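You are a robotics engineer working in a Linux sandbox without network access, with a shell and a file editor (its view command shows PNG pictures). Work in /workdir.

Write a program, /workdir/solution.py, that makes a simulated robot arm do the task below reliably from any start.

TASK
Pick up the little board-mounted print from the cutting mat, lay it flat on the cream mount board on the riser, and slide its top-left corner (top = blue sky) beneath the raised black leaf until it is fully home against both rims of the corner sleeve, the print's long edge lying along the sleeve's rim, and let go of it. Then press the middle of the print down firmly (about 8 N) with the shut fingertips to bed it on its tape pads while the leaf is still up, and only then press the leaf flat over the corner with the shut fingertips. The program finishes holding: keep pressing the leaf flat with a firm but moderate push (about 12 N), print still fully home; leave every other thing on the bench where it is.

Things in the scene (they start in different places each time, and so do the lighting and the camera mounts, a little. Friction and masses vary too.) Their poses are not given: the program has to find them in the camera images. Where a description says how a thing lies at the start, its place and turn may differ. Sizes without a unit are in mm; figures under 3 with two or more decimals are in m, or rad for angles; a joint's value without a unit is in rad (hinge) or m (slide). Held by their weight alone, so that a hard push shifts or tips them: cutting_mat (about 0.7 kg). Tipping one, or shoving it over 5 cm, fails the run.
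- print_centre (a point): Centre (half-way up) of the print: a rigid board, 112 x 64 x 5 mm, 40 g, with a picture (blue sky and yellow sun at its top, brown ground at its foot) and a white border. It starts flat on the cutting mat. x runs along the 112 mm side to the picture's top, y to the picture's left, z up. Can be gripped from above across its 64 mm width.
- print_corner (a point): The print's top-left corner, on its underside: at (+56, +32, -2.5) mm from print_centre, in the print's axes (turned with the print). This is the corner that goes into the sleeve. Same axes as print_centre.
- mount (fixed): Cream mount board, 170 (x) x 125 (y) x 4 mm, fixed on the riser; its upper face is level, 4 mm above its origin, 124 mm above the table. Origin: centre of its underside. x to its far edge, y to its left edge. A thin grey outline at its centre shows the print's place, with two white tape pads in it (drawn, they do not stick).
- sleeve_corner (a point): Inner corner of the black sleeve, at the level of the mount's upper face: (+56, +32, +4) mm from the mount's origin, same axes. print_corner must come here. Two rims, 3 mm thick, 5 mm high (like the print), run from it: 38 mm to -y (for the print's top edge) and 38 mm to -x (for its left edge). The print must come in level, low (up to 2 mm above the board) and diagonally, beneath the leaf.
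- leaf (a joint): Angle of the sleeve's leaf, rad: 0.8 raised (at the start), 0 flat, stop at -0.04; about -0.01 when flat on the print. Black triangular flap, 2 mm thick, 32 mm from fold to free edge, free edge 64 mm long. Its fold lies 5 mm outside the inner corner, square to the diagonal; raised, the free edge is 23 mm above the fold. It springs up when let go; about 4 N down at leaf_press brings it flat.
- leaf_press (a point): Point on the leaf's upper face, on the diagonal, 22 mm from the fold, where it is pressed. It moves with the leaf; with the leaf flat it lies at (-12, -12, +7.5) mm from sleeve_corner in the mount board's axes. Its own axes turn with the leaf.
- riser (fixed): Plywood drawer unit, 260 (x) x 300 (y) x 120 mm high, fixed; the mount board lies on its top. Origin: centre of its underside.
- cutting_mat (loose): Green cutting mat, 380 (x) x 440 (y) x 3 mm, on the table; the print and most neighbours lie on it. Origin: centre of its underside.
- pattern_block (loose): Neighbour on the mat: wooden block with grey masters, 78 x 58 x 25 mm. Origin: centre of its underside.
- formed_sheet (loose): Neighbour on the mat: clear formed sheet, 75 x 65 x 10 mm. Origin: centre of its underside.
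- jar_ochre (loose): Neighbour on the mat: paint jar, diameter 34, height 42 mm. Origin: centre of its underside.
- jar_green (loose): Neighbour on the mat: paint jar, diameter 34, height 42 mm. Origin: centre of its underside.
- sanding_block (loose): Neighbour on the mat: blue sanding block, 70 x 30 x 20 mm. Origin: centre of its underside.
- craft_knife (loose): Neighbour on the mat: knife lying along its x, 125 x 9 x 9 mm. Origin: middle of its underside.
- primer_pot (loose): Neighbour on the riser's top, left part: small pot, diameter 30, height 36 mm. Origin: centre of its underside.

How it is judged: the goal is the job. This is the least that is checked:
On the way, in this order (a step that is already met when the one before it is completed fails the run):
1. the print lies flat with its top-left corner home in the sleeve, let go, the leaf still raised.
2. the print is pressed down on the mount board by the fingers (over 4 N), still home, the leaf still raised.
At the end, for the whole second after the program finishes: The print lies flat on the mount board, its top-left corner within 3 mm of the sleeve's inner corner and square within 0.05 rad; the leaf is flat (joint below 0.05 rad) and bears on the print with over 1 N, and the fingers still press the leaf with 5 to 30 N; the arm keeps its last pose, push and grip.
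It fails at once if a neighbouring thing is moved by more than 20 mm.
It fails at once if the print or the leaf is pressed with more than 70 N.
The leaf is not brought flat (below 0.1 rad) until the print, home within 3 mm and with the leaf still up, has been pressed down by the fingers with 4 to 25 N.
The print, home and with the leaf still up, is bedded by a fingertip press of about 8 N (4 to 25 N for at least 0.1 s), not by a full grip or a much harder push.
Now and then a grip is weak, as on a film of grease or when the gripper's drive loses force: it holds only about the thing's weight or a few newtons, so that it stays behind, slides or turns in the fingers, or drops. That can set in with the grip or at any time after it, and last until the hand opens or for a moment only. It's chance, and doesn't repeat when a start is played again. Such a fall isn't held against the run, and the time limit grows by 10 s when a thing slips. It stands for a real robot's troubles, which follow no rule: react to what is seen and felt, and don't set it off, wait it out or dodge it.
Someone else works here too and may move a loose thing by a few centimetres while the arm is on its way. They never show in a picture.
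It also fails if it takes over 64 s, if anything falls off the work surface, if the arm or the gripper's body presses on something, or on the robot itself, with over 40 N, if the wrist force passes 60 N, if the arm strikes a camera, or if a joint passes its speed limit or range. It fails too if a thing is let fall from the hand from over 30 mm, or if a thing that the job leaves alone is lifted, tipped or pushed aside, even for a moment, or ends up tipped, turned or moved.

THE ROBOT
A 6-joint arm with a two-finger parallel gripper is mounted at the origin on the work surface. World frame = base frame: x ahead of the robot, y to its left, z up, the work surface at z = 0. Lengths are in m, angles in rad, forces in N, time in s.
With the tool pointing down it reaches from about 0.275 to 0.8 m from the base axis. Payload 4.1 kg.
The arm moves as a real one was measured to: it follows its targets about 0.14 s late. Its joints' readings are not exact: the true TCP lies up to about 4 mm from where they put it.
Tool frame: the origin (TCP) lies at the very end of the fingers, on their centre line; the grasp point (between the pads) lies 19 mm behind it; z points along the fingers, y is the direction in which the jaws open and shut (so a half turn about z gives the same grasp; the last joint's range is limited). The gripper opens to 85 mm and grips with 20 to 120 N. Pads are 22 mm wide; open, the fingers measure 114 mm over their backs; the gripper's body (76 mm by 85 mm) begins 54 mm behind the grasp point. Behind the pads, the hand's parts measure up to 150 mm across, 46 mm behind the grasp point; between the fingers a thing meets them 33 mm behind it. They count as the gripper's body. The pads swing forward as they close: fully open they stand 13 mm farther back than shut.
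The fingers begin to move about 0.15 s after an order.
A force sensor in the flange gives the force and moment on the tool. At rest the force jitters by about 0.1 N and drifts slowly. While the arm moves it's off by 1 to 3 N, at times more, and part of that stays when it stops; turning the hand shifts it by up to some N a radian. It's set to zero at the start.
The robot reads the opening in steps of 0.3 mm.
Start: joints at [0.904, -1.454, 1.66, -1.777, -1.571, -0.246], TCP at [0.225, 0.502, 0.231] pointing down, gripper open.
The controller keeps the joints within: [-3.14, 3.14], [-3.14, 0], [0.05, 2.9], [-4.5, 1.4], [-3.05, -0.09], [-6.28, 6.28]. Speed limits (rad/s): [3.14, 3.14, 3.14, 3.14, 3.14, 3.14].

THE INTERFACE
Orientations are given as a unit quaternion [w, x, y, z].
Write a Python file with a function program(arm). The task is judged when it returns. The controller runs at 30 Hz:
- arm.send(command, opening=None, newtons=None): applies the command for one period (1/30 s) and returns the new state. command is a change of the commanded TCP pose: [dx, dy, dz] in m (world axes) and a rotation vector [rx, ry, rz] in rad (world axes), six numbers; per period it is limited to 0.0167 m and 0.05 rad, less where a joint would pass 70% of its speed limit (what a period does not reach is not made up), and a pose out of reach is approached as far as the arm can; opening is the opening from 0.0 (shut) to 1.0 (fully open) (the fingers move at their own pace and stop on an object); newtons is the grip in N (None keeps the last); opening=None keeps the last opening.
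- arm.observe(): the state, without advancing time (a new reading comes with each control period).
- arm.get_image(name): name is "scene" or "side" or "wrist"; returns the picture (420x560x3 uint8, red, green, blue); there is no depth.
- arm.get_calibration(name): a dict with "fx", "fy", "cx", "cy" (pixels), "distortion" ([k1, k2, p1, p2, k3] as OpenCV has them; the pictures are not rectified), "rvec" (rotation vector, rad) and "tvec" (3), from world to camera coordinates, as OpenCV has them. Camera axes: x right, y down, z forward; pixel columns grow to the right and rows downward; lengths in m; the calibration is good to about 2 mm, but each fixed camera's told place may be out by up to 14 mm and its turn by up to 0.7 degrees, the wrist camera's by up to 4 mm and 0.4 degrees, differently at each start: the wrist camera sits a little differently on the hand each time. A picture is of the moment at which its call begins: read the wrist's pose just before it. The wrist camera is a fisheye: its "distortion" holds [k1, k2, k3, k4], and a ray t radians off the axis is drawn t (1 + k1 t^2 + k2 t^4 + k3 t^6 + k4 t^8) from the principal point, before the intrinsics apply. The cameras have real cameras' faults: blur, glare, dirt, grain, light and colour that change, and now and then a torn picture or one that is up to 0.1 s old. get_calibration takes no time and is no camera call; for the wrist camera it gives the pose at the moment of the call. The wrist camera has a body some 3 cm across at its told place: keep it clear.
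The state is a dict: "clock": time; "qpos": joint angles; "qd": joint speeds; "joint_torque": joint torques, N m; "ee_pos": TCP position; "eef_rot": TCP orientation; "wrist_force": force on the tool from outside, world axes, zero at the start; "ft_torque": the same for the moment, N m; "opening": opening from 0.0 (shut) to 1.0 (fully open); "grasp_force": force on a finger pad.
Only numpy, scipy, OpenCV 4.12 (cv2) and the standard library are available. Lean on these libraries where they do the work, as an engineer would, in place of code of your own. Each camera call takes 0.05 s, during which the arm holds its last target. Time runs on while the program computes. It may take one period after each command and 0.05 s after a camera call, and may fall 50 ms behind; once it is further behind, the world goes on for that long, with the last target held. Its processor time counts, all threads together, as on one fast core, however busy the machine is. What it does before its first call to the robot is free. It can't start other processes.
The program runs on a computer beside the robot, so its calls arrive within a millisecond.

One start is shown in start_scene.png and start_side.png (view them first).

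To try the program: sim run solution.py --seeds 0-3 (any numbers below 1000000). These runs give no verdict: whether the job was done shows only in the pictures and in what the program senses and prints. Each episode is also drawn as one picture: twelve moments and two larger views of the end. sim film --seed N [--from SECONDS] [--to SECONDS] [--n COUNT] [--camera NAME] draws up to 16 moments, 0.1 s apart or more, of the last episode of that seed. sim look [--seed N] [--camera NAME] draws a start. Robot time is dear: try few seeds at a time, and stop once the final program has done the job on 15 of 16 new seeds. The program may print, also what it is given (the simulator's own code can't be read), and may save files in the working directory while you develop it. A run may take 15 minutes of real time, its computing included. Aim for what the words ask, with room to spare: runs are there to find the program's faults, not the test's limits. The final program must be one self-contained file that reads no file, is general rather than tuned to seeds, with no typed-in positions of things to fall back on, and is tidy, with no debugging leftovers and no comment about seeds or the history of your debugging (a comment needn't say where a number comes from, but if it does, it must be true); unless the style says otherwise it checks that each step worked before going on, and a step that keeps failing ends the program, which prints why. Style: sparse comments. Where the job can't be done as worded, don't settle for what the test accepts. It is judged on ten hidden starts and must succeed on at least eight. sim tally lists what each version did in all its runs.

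```bash
cd /workdir; ls -la; sim --help; nproc; python3 -V
```

View /workdir/start_scene.png

View /workdir/start_side.png

```text
total 668
drwxr-xr-x  3 agent agent   4096 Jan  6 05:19 .
drwxr-xr-x 23 root  root    4096 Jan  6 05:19 ..
drwxr-xr-x  2 agent agent   4096 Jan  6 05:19 pics
-rw-r--r--  1 agent agent 351308 Jan  1  1970 start_scene.png
-rw-r--r--  1 agent agent 317722 Jan  1  1970 start_side.png
usage: sim [-h] {run,look,film,tally} ...

positional arguments:
  {run,look,film,tally}

options:
  -h, --help            show this help message and exit
4
Python 3.13.15
```

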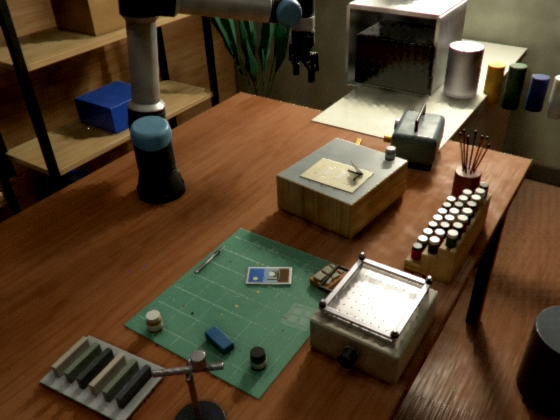

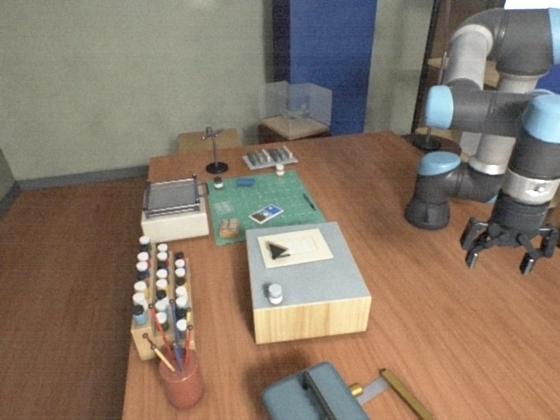

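```bash
cd /workdir; for c in run look film tally; do sim $c --help; done; ls pics; for s in 0 1 2 3; do sim look --seed $s; done; sim look --seed 0 --camera wrist; ls pics
```

```text
usage: sim run [-h] [--seeds SEEDS] [--film] program

positional arguments:
  program

options:
  -h, --help     show this help message and exit
  --seeds SEEDS
  --film
usage: sim look [-h] [--seed SEED] [--camera CAMERA]

options:
  -h, --help       show this help message and exit
  --seed SEED
  --camera CAMERA
usage: sim film [-h] [--seed SEED] [--from START] [--to STOP] [--n N]
                [--camera CAMERA]

options:
  -h, --help       show this help message and exit
  --seed SEED
  --from START
  --to STOP
  --n N
  --camera CAMERA
usage: sim tally [-h] [program]

positional arguments:
  program

options:
  -h, --help  show this help message and exit
picture: /workdir/pics/look_1.png
picture: /workdir/pics/look_2.png
picture: /workdir/pics/look_3.png
picture: /workdir/pics/look_4.png
picture: /workdir/pics/look_5.png
look_1.png
look_2.png
look_3.png
look_4.png
look_5.png
```

View /workdir/pics/look_1.png

View /workdir/pics/look_2.png

View /workdir/pics/look_3.png

View /workdir/pics/look_4.png

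View /workdir/pics/look_5.png

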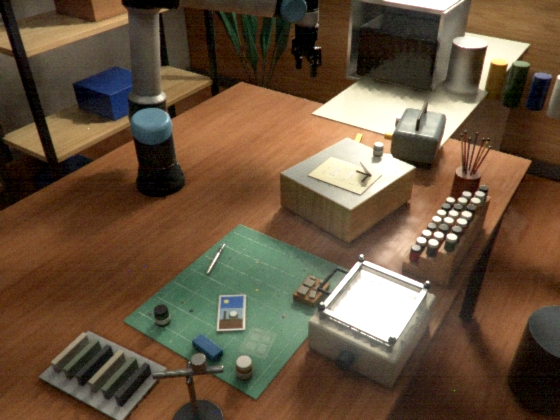

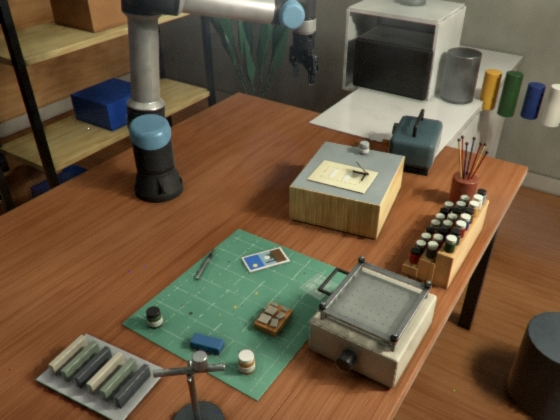

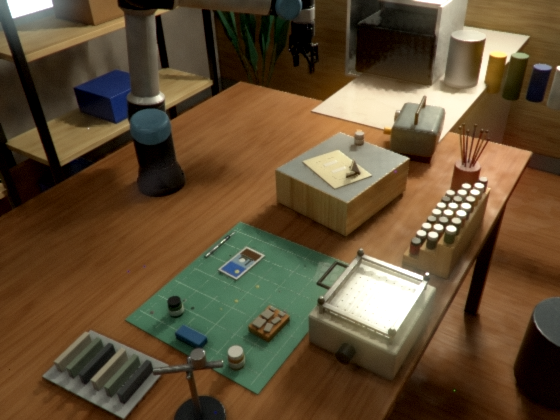

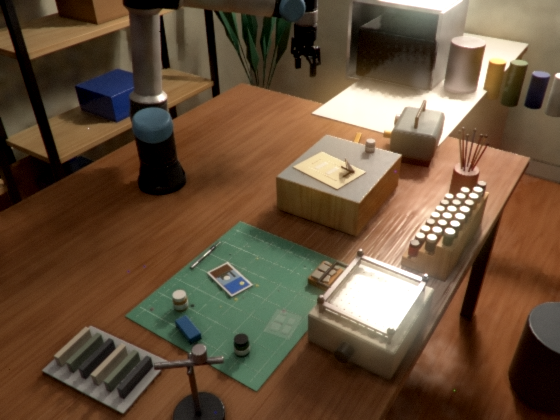

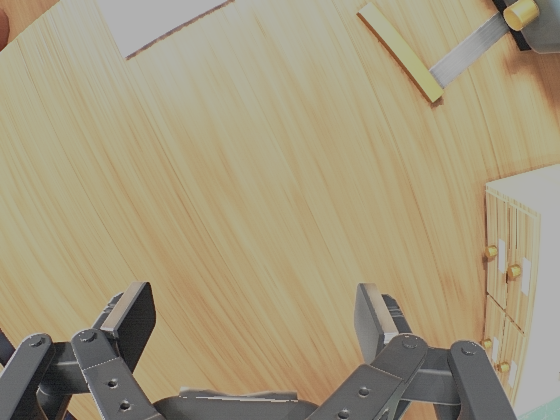

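```bash
cd /workdir; mkdir -p d; cat > e0.py <<'E'
import numpy as np, cv2, pickle
from scipy.spatial.transform import Rotation as R
def program(arm):
    np.set_printoptions(precision=4,suppress=True)
    s=arm.observe(); print(s)
    for n in ('scene','side','wrist'):
        c=arm.get_calibration(n); print(n,c)
        Rc=R.from_rotvec(c['rvec']).as_matrix(); p=-Rc.T@np.array(c['tvec']); print(p, Rc.T)
    q=s['eef_rot']; Rt=R.from_quat([*q[1:],q[0]]).as_matrix(); print(Rt)
    print(Rt.T@(p-s['ee_pos']), Rt.T@Rc.T)
    import os; print(os.getcwd())
E
sim run e0.py --seeds 0
```

```text
seed 0: ran (1.3 s)
  peaks (forces smoothed over 0.04 s; joint_speed as a share of its limit): {'wrist_N': 0.02, 'joint_speed': 0.0}
  printed:
    {'clock': 0.0, 'qpos': array([ 0.9039, -1.4535,  1.66  , -1.7773, -1.5708, -0.2461]), 'qd': array([ 0.0012, -0.001 , -0.0027, -0.0006, -0.0026, -0.0001]), 'joint_torque': array([  0.0043, -27.7853, -22.7091,  -2.5255,   0.0071,   0.0021]), 'ee_pos': array([0.2246, 0.502 , 0.2313]), 'eef_rot': array([ 0.    ,  0.8392,  0.5438, -0.    ]), 'wrist_force': array([0., 0., 0.]), 'ft_torque': array([-0.0001, -0.001 ,  0.0006]), 'grasp_force': 0.0, 'opening': 1.0000819672131147}
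    scene {'fx': 532.7, 'fy': 532.7, 'cx': 292.79999999999995, 'cy': 218.60000000000002, 'distortion': array([-0.0148,  0.    ,  0.    ,  0.    ,  0.    ]), 'rvec': array([ 2.1292,  0.6241, -0.3163]), 'tvec': array([-0.4195, -0.0891,  1.7   ])}
    [ 1.1221 -0.9751  0.9296] [[ 0.842   0.3183 -0.4356]
     [ 0.5395 -0.4956  0.6807]
     [ 0.0008 -0.8081 -0.589 ]]
    side {'fx': 373.2633333333334, 'fy': 373.2633333333334, 'cx': 279.5, 'cy': 209.5, 'distortion': array([-0.05,  0.06,  0.  ,  0.  ,  0.  ]), 'rvec': array([ 0.2333,  2.643 , -1.4615]), 'tvec': array([0.5253, 0.0586, 1.2499])}
    [0.726  0.9087 0.6991] [[-0.9819  0.0798 -0.172 ]
     [ 0.1881  0.5241 -0.8307]
     [ 0.0238 -0.8479 -0.5296]]
    wrist {'fx': 366.8875, 'fy': 366.625, 'cx': 279.5, 'cy': 209.5, 'distortion': array([-0.012,  0.   ,  0.   ,  0.   ]), 'rvec': array([-2.7666,  0.5913,  0.0947]), 'tvec': array([-0.0116,  0.4826,  0.5517])}
    [0.2684 0.571  0.3732] [[ 0.9126 -0.3883 -0.1277]
     [-0.4088 -0.8669 -0.2854]
     [ 0.0001  0.3127 -0.9499]]
    [[ 0.4085  0.9128 -0.    ]
     [ 0.9128 -0.4085 -0.    ]
     [-0.      0.     -1.    ]]
    [ 0.0809  0.0118 -0.1419] [[-0.0003 -0.9499 -0.3126]
     [ 1.     -0.0003 -0.    ]
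     [-0.0001 -0.3126  0.9499]]
    /workdir
1 run
```

```bash
cd /workdir; cat > t0.py <<'E'
import numpy as np, cv2
im=cv2.imread('pics/look_1.png')
K=np.array([[532.7,0,292.8],[0,532.7,218.6],[0,0,1]])
out=[]
for z in (0.005,0.124):
    xs=np.arange(1.0,0.1,-0.002); ys=np.arange(0.5,-0.6,-0.002)
    X,Y=np.meshgrid(xs,ys,indexing='ij')
    P=np.stack([X,Y,0*X+z],-1).reshape(-1,3)
    uv=cv2.projectPoints(P,np.array([2.1292,0.6241,-0.3163]),np.array([-0.4195,-0.0891,1.7]),K,np.array([-0.0148,0,0,0,0]))[0].reshape(*X.shape,2).astype(np.float32)
    o=cv2.remap(im,uv,None,cv2.INTER_CUBIC)
    for k in range(0,600,50): o[k:k+1,::4]=255; o[::4,k:k+1]=255
    out.append(o)
cv2.imwrite('d/t.png',np.hstack(out))
E
python3 t0.py
```

View /workdir/d/t.png

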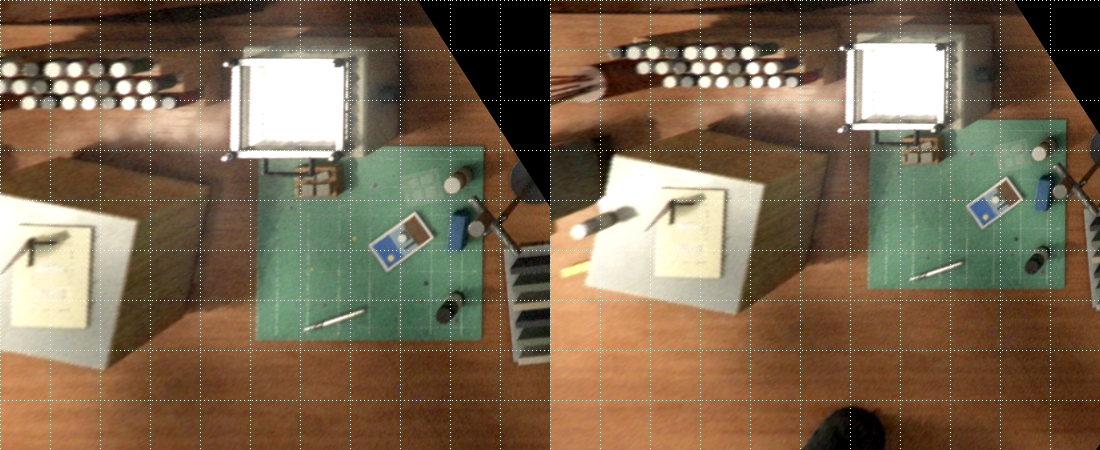

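```bash
cd /workdir; cat > e1.py <<'E'
import numpy as np, cv2, pickle, time
from scipy.spatial.transform import Rotation as R
def down(yaw): return R.from_euler('z',yaw)*R.from_euler('x',np.pi)
def program(arm):
    np.set_printoptions(precision=4,suppress=True)
    s=arm.observe(); q=s['eef_rot']
    C={'p':np.array(s['ee_pos']),'r':R.from_quat([*q[1:],q[0]])}
    data=[]; log=[]
    def send(p,r,**k):
        s=arm.send(np.r_[p-C['p'],(r*C['r'].inv()).as_rotvec()],**k); C['p']=np.array(p);C['r']=r; log.append((dict(s),C['p'].copy())); return s
    def move(p,yaw,v=0.25,**k):
        p0,r0=C['p'].copy(),C['r']; rv=(down(yaw)*r0.inv()).as_rotvec(); p=np.array(p)
        n=int(30*max(0.4,1.6*np.linalg.norm(p-p0)/v,1.6*np.linalg.norm(rv)/1.3))
        for i in range(1,n+1):
            u=0.5-0.5*np.cos(np.pi*i/n); send(p0+u*(p-p0),R.from_rotvec(u*rv)*r0,**k)
        for i in range(12): s=send(C['p'],C['r'])
        return s
    def snap(n,tag):
        data.append(dict(tag=tag,cam=n,s=dict(arm.observe()),cal=arm.get_calibration(n),im=arm.get_image(n)))
    snap('scene','scene');snap('side','side')
    key='%d'%(abs(arm.get_calibration('scene')['tvec'][0])*1e4+data[0]['im'].mean()*1000)
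    s=move([0.51,0.22,0.24],0); print(s['ee_pos'],s['wrist_force']); snap('wrist','mount_hi')
    s=move([0.51,0.22,0.17],0); snap('wrist','mount_lo')
    s=move([0.51,0.22,0.24],0)
    s=move([0.47,-0.24,0.26],0); print(s['ee_pos'],s['wrist_force']);snap('wrist','mat_hi');snap('scene','scene2')
    s=move([0.47,-0.24,0.10],0); snap('wrist','mat_lo')
    pickle.dump((data,log),open('d/e1_%s.pkl'%key,'wb')); print(key)
E
sim run e1.py --seeds 0-5
cat > mont.py <<'E'
import pickle,glob,cv2,numpy as np,sys,os
fs=sorted(glob.glob('d/e1_*.pkl'),key=os.path.getmtime)
for j in range(2):
  rows=[]
  for f in fs[3*j:3*j+3]:
    d,_=pickle.load(open(f,'rb')); rows.append(np.hstack([x['im'] for x in d if x['cam']=='wrist']))
  cv2.imwrite('d/m%d.png'%j,np.vstack(rows)[...,::-1])
E
python3 mont.py
```

View /workdir/d/m0.png

View /workdir/d/m1.png

```text
seed 0: ran (11.02 s)
  peaks (forces smoothed over 0.04 s; joint_speed as a share of its limit): {'wrist_N': 1.46, 'joint_speed': 0.2}
  printed:
    [0.51 0.22 0.24] [ 3.296  -3.2244 -0.0982]
    [ 0.47 -0.24  0.26] [ 3.5679 -3.03   -0.0287]
    86930
seed 1: ran (11.02 s)
  peaks (forces smoothed over 0.04 s; joint_speed as a share of its limit): {'wrist_N': 1.46, 'joint_speed': 0.2}
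  printed:
    [0.51 0.22 0.24] [-3.8363  0.095   0.1101]
    [ 0.47 -0.24  0.26] [-3.0268  0.086   0.1355]
    90561
seed 2: ran (11.02 s)
  peaks (forces smoothed over 0.04 s; joint_speed as a share of its limit): {'wrist_N': 1.46, 'joint_speed': 0.2}
  printed:
    [0.51 0.22 0.24] [-0.8733 -0.4624 -0.2293]
    [ 0.47 -0.24  0.26] [-0.8427 -0.7674 -0.0133]
    79666
seed 3: ran (11.02 s)
  peaks (forces smoothed over 0.04 s; joint_speed as a share of its limit): {'wrist_N': 1.47, 'joint_speed': 0.2}
  printed:
    [0.51 0.22 0.24] [ 0.1525 -1.228  -0.1097]
    [ 0.47 -0.24  0.26] [ 0.278  -0.7868 -0.6376]
    85405
seed 4: ran (11.02 s)
  peaks (forces smoothed over 0.04 s; joint_speed as a share of its limit): {'wrist_N': 1.46, 'joint_speed': 0.2}
  printed:
    [0.51 0.22 0.24] [ 0.1531  2.7759 -0.2313]
    [ 0.47 -0.24  0.26] [ 0.4604  3.025  -0.2552]
    92421
seed 5: ran (11.02 s)
  peaks (forces smoothed over 0.04 s; joint_speed as a share of its limit): {'wrist_N': 1.46, 'joint_speed': 0.2}
  printed:
    [0.51 0.22 0.24] [ 1.9164 -0.4371  0.1658]
    [ 0.47 -0.24  0.26] [ 2.0382 -0.2737  0.0365]
    82410
seed 0 drawn, picture: /workdir/pics/film_7_0.png
seed 1 drawn, picture: /workdir/pics/film_7_1.png
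seed 2 drawn, picture: /workdir/pics/film_7_2.png
seed 3 drawn, picture: /workdir/pics/film_7_3.png
seed 4 drawn, picture: /workdir/pics/film_7_4.png
seed 5 drawn, picture: /workdir/pics/film_7_5.png
6 run
```

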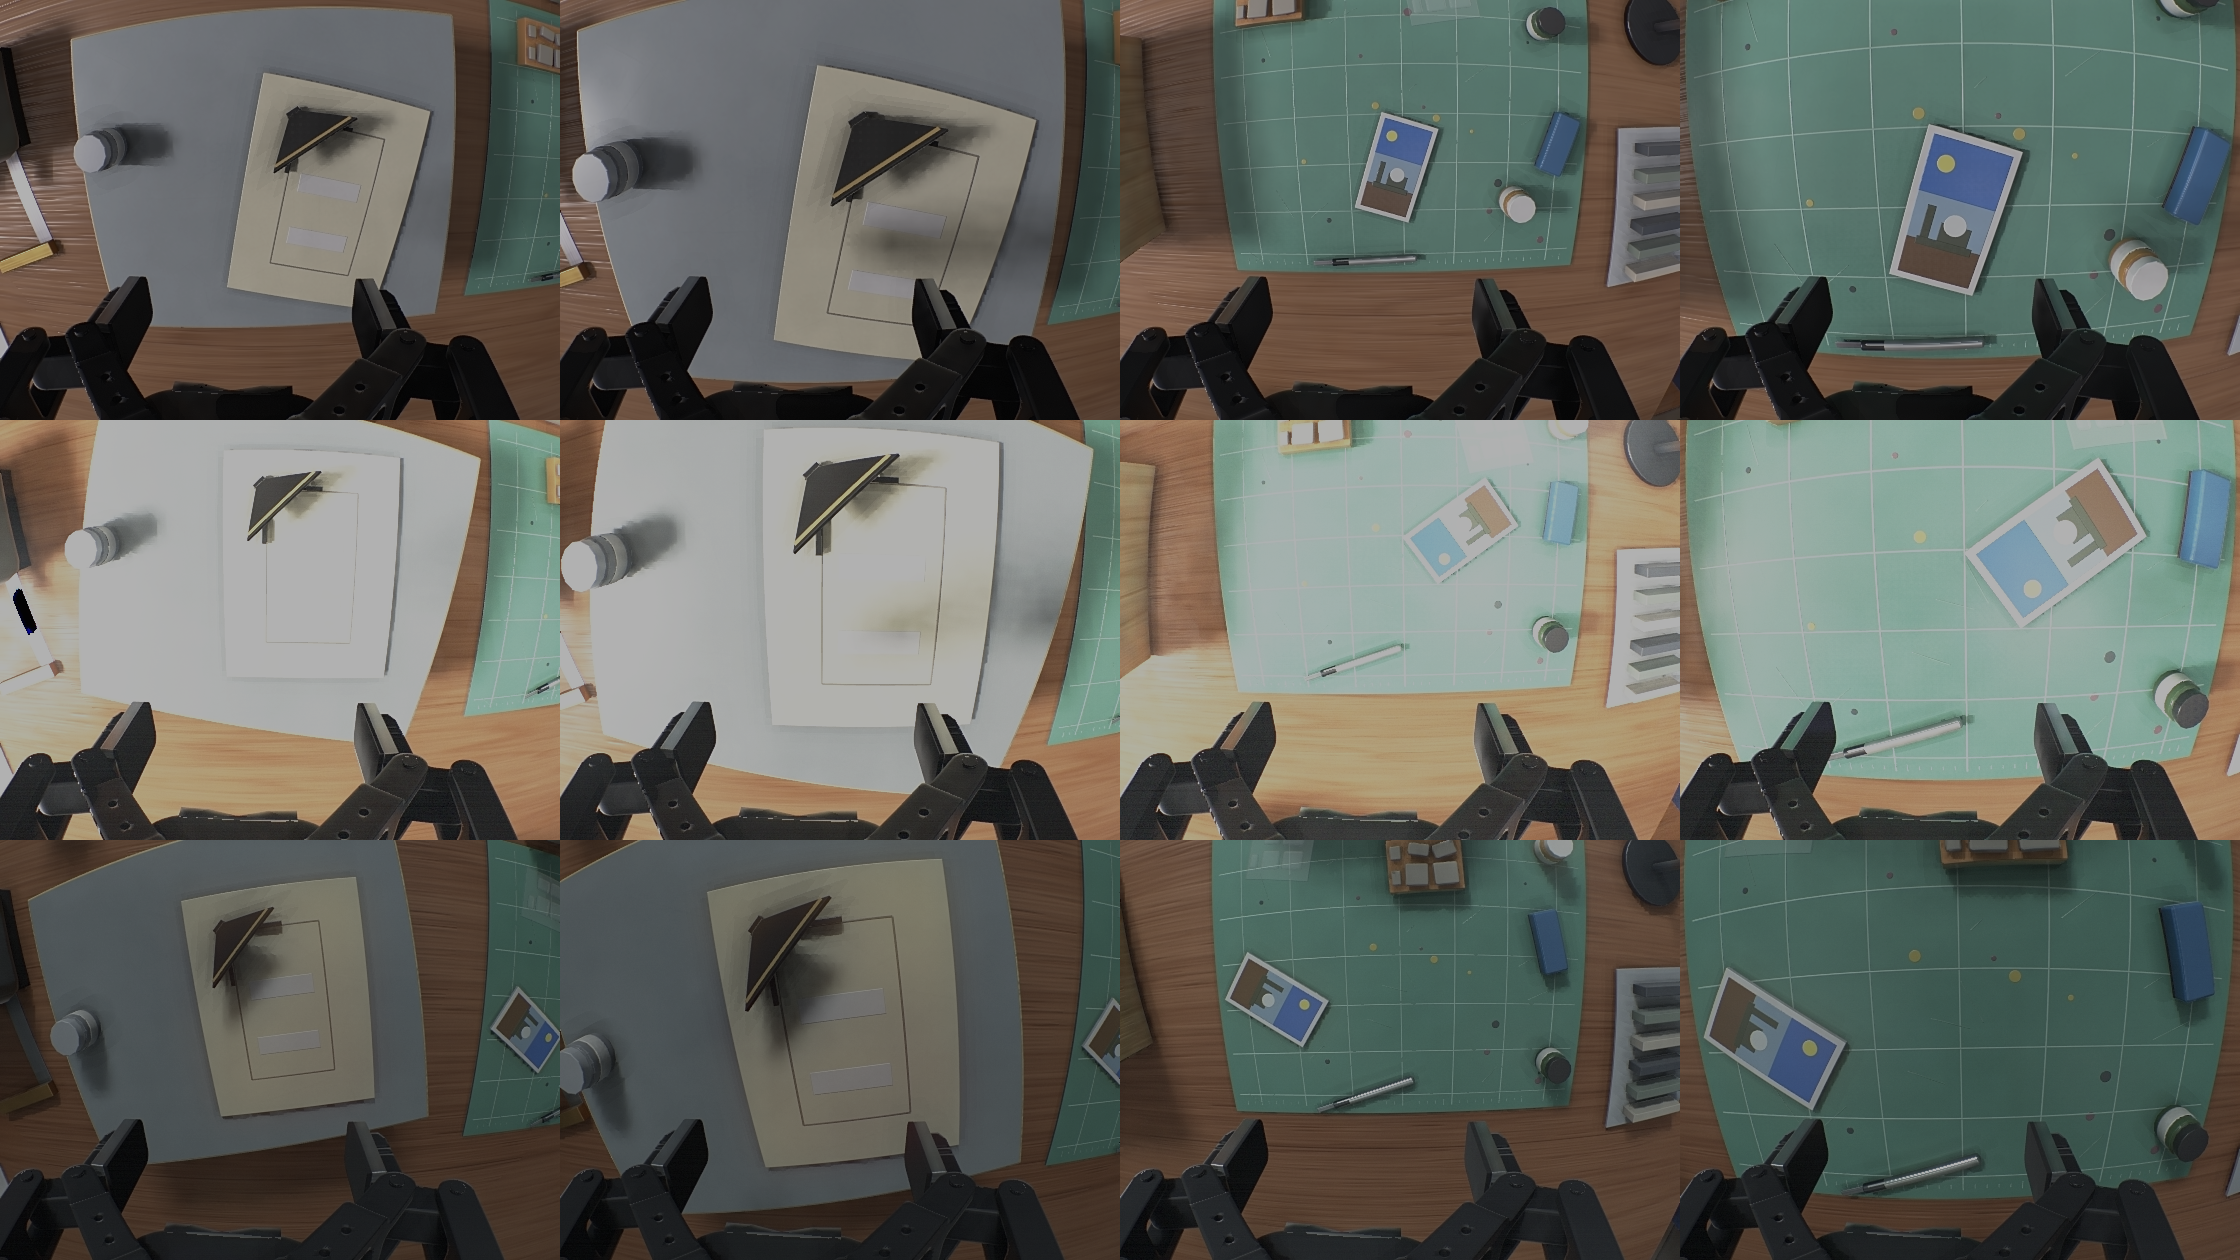

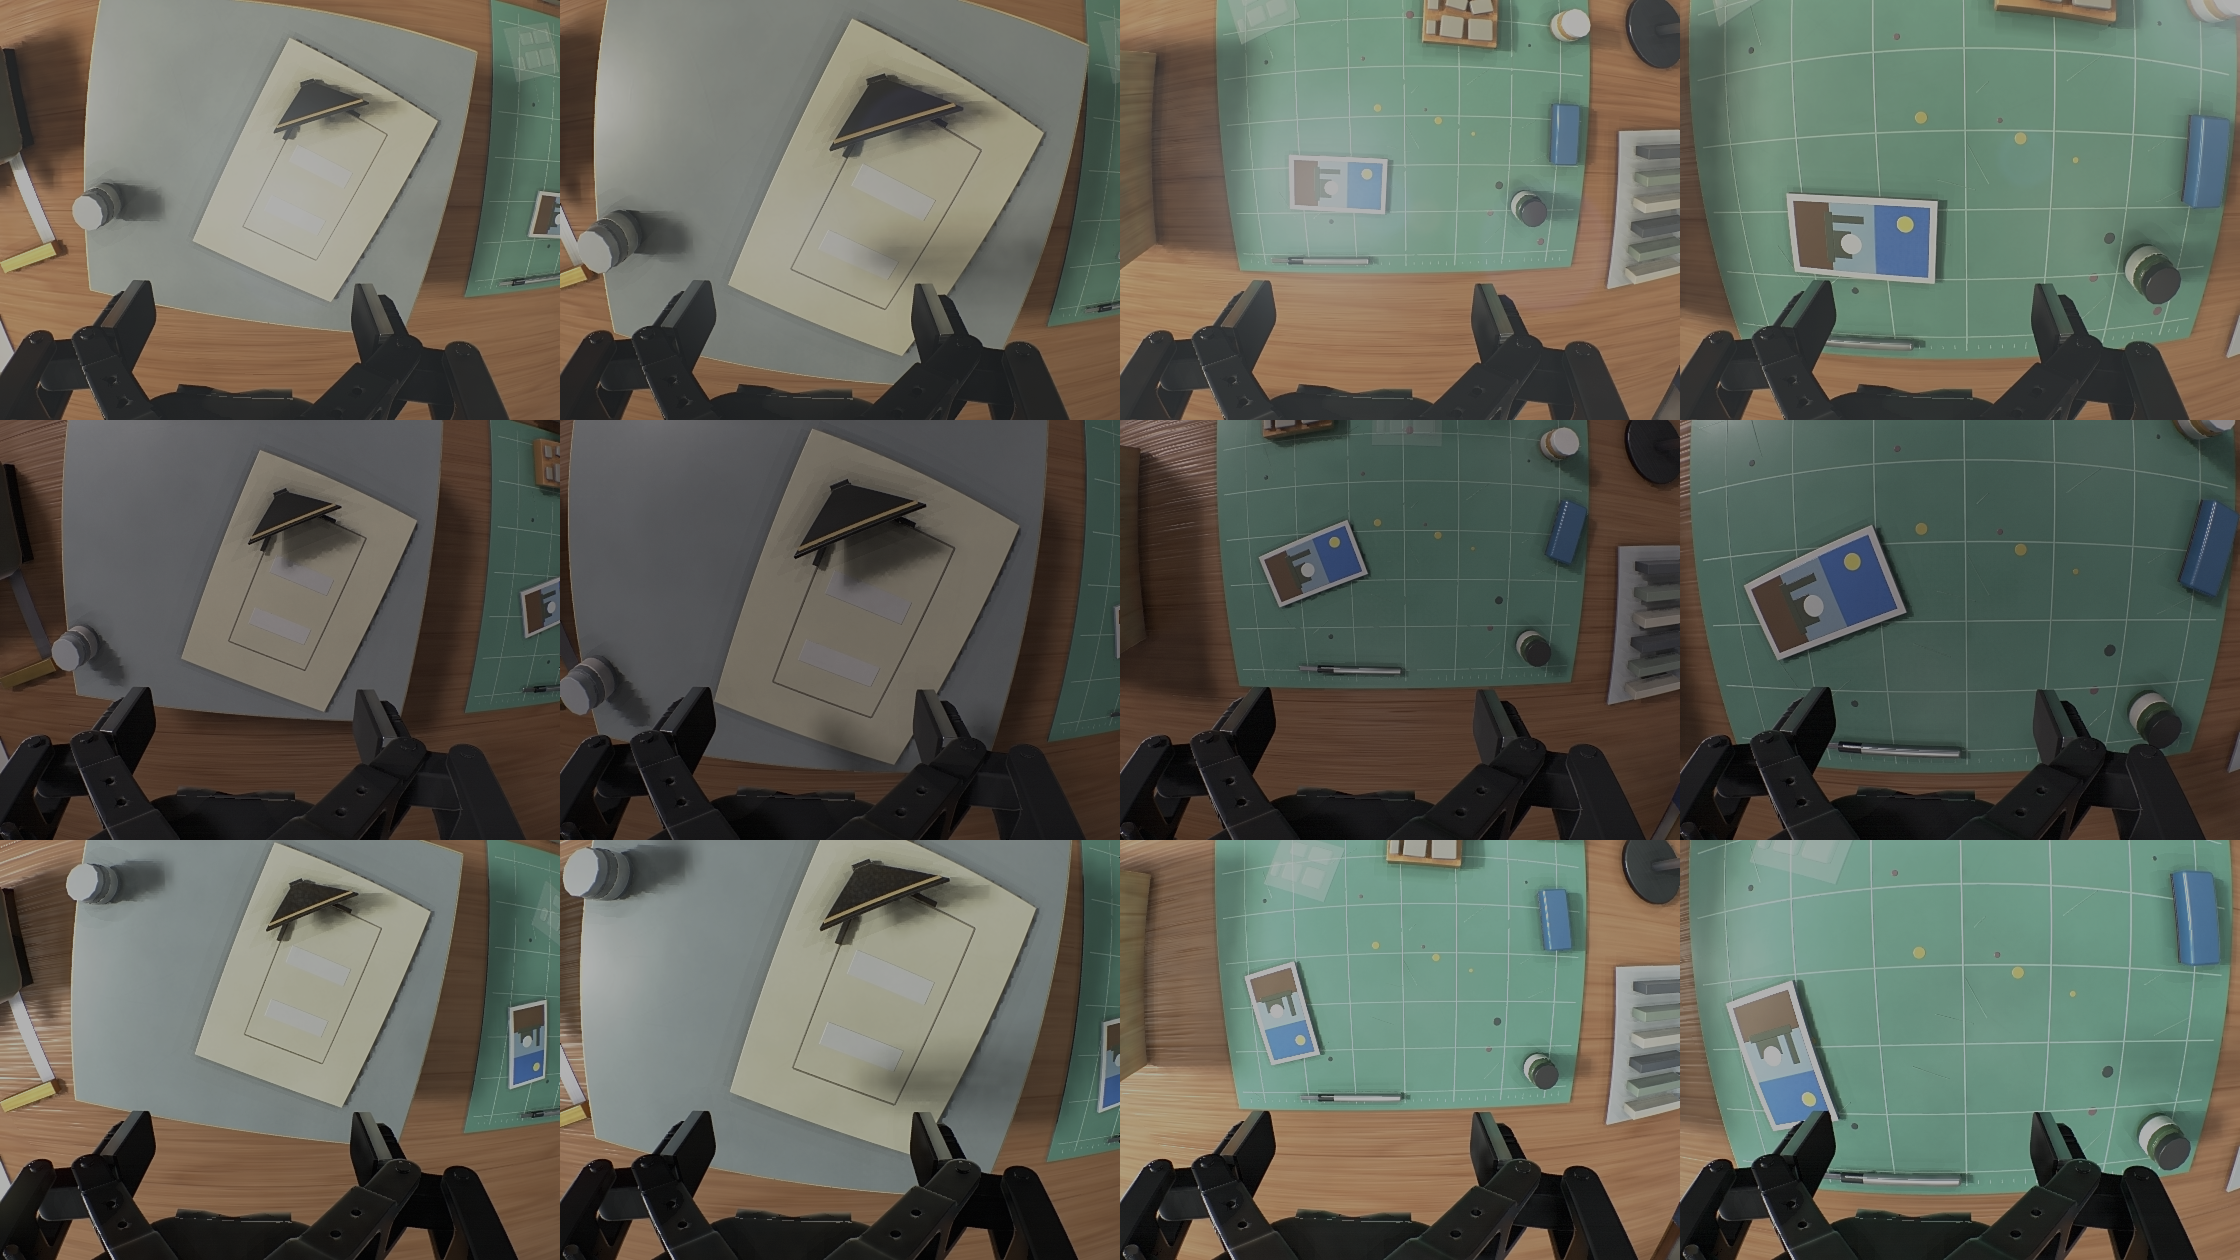

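```bash
cd /workdir; cat > vz.py <<'E'
import pickle,glob,cv2,numpy as np,os
from scipy.spatial.transform import Rotation as R
fs=sorted(glob.glob('d/e1_*.pkl'),key=os.path.getmtime)
D=[{x['tag']:x for x in pickle.load(open(f,'rb'))[0]} for f in fs]
def proj(c,P):
    K=np.array([[c['fx'],0,c['cx']],[0,c['fy'],c['cy']],[0,0,1]]); d=np.array(c['distortion'],float)
    sh=P.shape[:-1]; P=P.reshape(-1,1,3).astype(float)
    f=cv2.fisheye.projectPoints if len(d)==4 else cv2.projectPoints
    return f(P,np.array(c['rvec']),np.array(c['tvec']),K,d)[0].reshape(*sh,2)
def ortho(x,c,z,h,res,yaw=0):
    a=np.arange(h[0],-h[0],-res);b=np.arange(h[1],-h[1],-res);A,B=np.meshgrid(a,b,indexing='ij')
    P=np.stack([c[0]+A*np.cos(yaw)-B*np.sin(yaw),c[1]+A*np.sin(yaw)+B*np.cos(yaw),0*A+z],-1)
    return cv2.remap(x['im'],proj(x['cal'],P).astype(np.float32),None,cv2.INTER_CUBIC)
if __name__=='__main__':
    print(fs)
    r=[np.hstack([ortho(d[t],(0.53,0.22),0.124,(.18,.18),.001) for d in D]) for t in ('scene','side','mount_hi')]
    r+=[np.hstack([ortho(d[t],(0.51,-0.24),0.008,(.27,.27),.0015)[:360,:360] for d in D]) for t in ('scene','side')]
    cv2.imwrite('d/t.png',np.vstack([x[:360,:2160] for x in r])[...,::-1])
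E
python3 vz.py
```

View /workdir/d/t.png

```text
['d/e1_85405.pkl', 'd/e1_86930.pkl', 'd/e1_90561.pkl', 'd/e1_79666.pkl', 'd/e1_82410.pkl', 'd/e1_92421.pkl']
```

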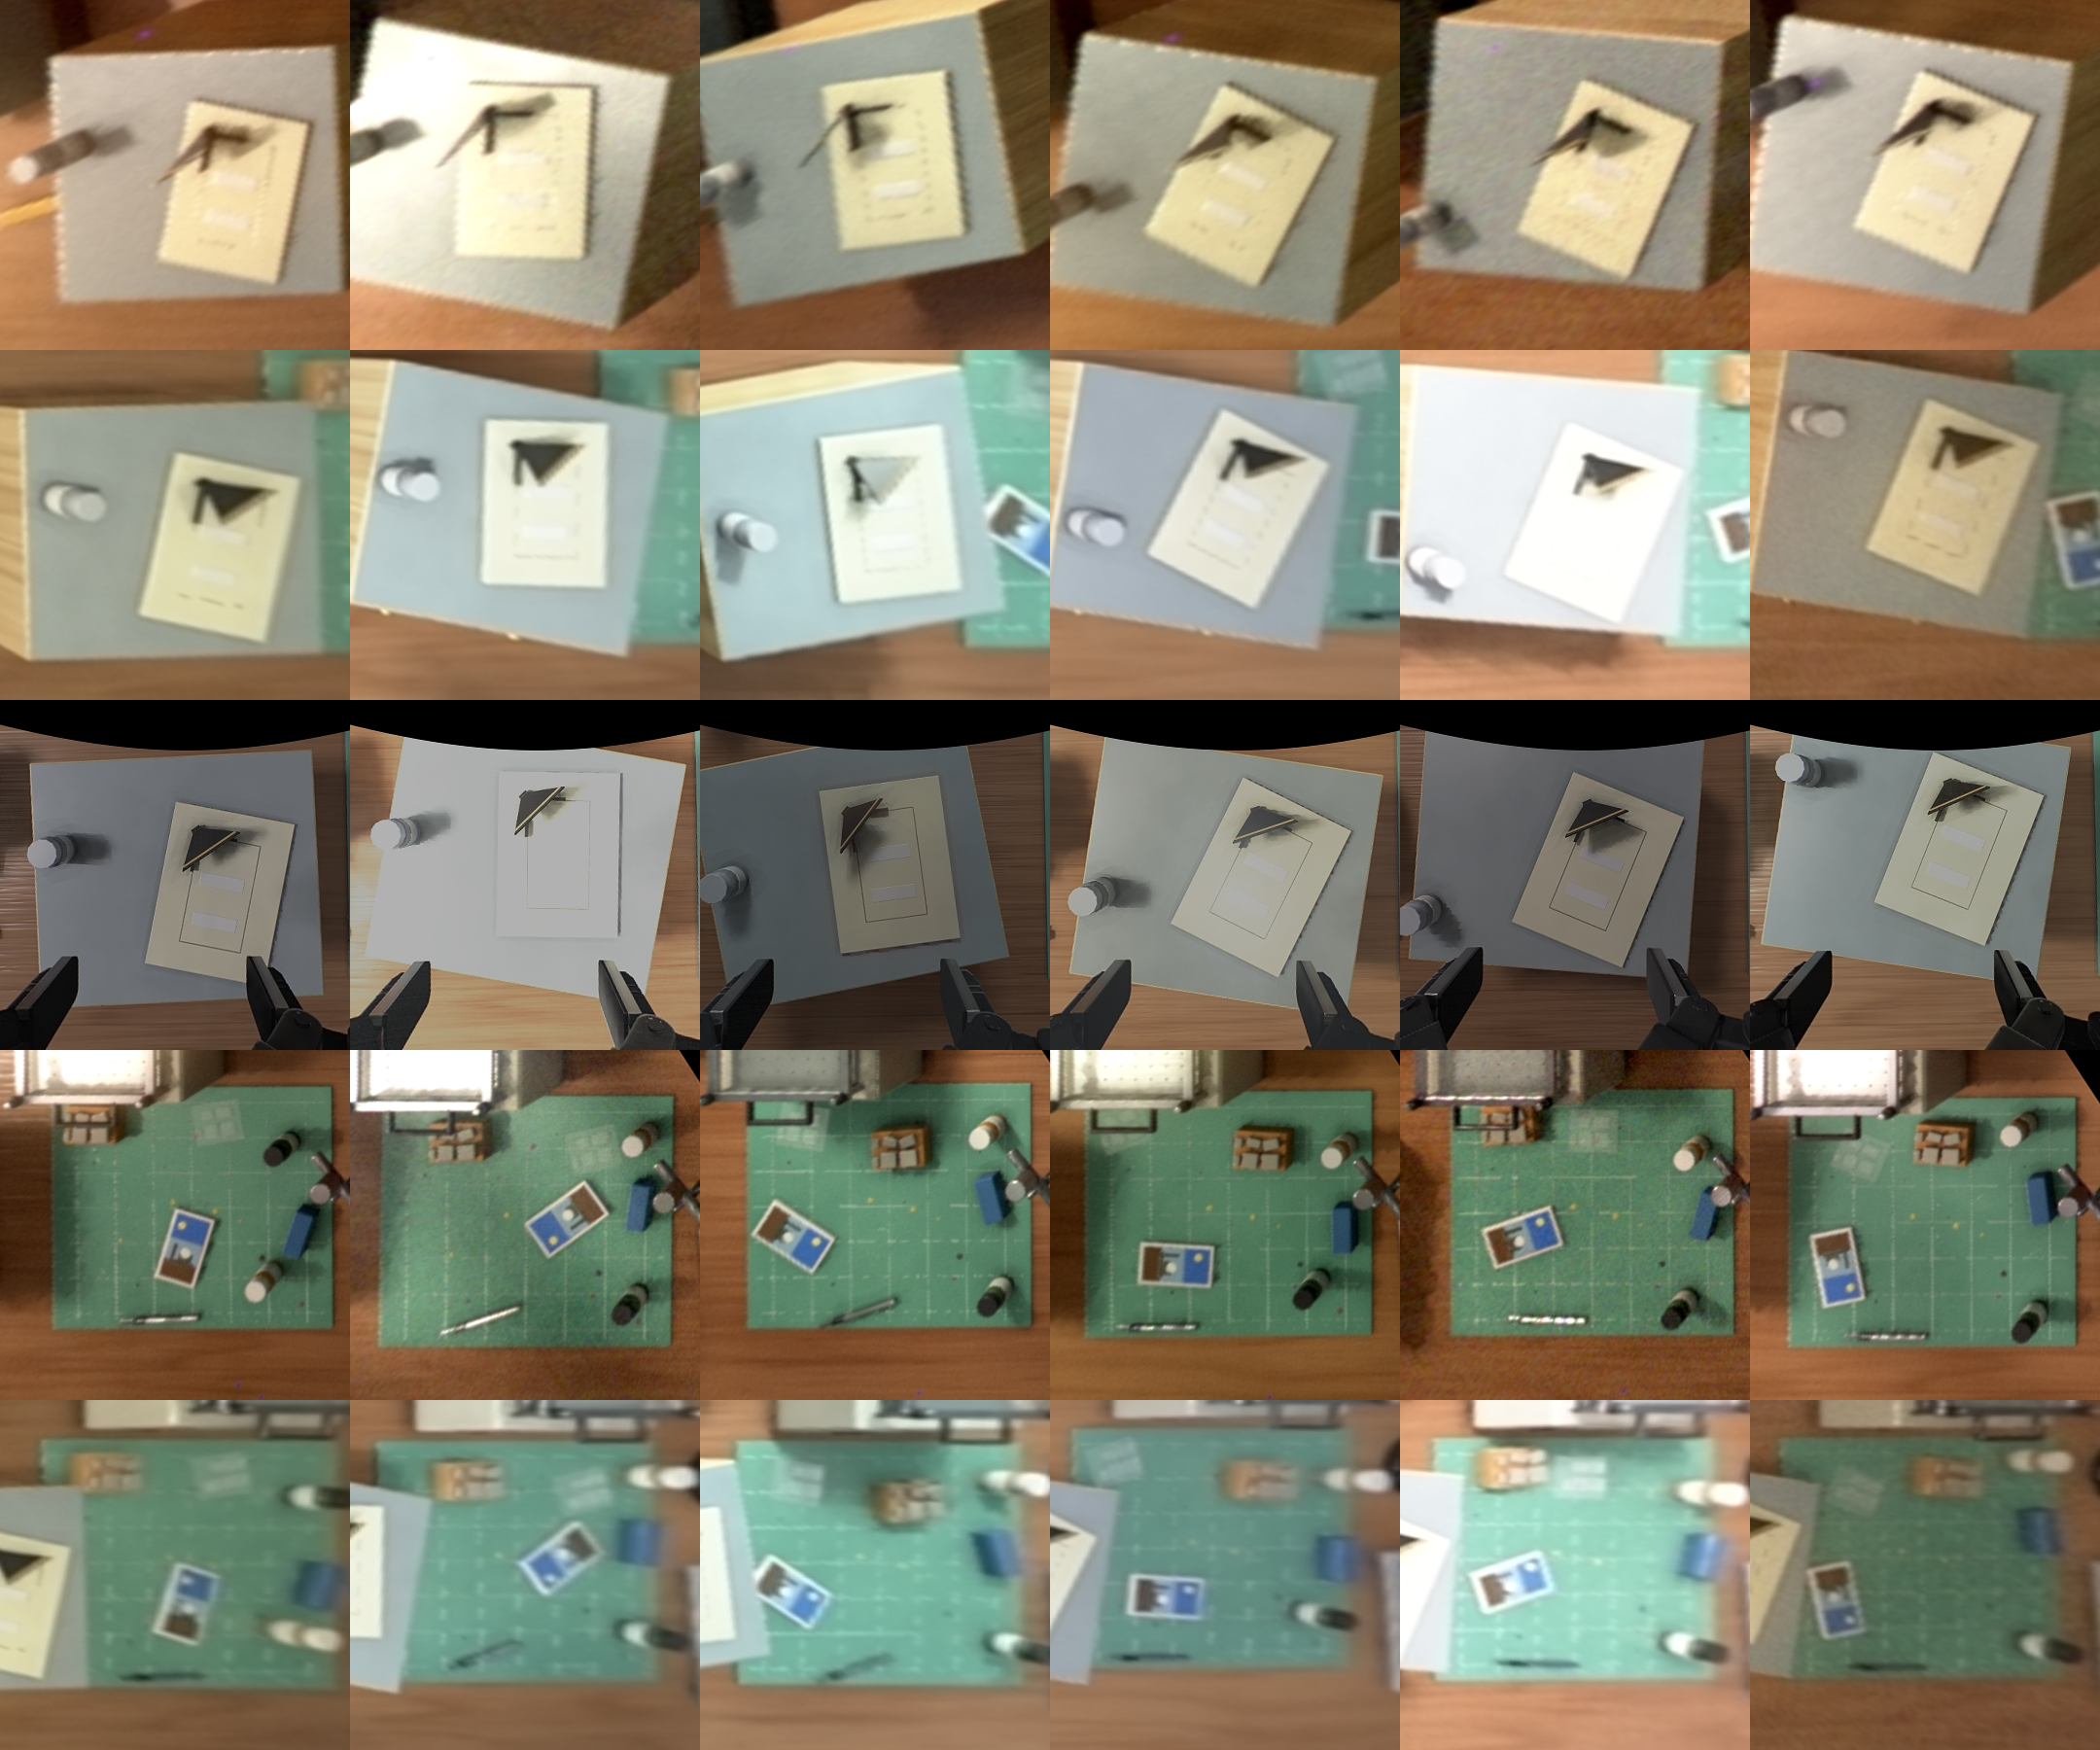

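```bash
cd /workdir; cat > t1.py <<'E'
from vz import *
def rect(x,c,z,h,f):
    o=ortho(x,c,z,(h,h),.00025); m=f(o).astype(np.uint8)
    m=cv2.morphologyEx(m,cv2.MORPH_OPEN,np.ones((9,9)))
    cs=cv2.findContours(m,0,1)[0]; (u,v),(w,hh),a=cv2.minAreaRect(max(cs,key=cv2.contourArea))
    print(w/4,hh/4,a); return (c[0]+h-v*.00025,c[1]+h-u*.00025),-np.radians(a)
x=D[0]['mat_lo']
c,a=rect(x,(0.47,-0.23),.008,.085,lambda o:o[...,1].astype(int)-o[...,0]<12)
c,a=rect(x,(0.47,-0.23),.008,.085,lambda o:~((o[...,1].astype(int)-o[...,0]>12)&(o[...,1].astype(int)-o[...,2]>2)))
print(c,a)
o1=ortho(x,c,.008,(.0625,.04),.000125,a)
x=D[5]['mount_hi']
c,a=rect(x,(0.56,0.2),.124,.13,lambda o:o[...,0].astype(int)-o[...,2]>8)
o2=ortho(x,c,.124,(.1,.08),.0002,a+np.pi/2*0)
cv2.imwrite('d/t.png',np.hstack([o1[:1000],o2[:1000]])[...,::-1])
E
python3 t1.py
```

View /workdir/d/t.png

```text
65.54933166503906 113.38873291015625 16.576923370361328
65.94384765625 114.0819320678711 16.576923370361328
(0.469506118774414, -0.24734077453613285) -0.2893218926636006
123.53524017333984 167.0470428466797 21.529006958007812
```

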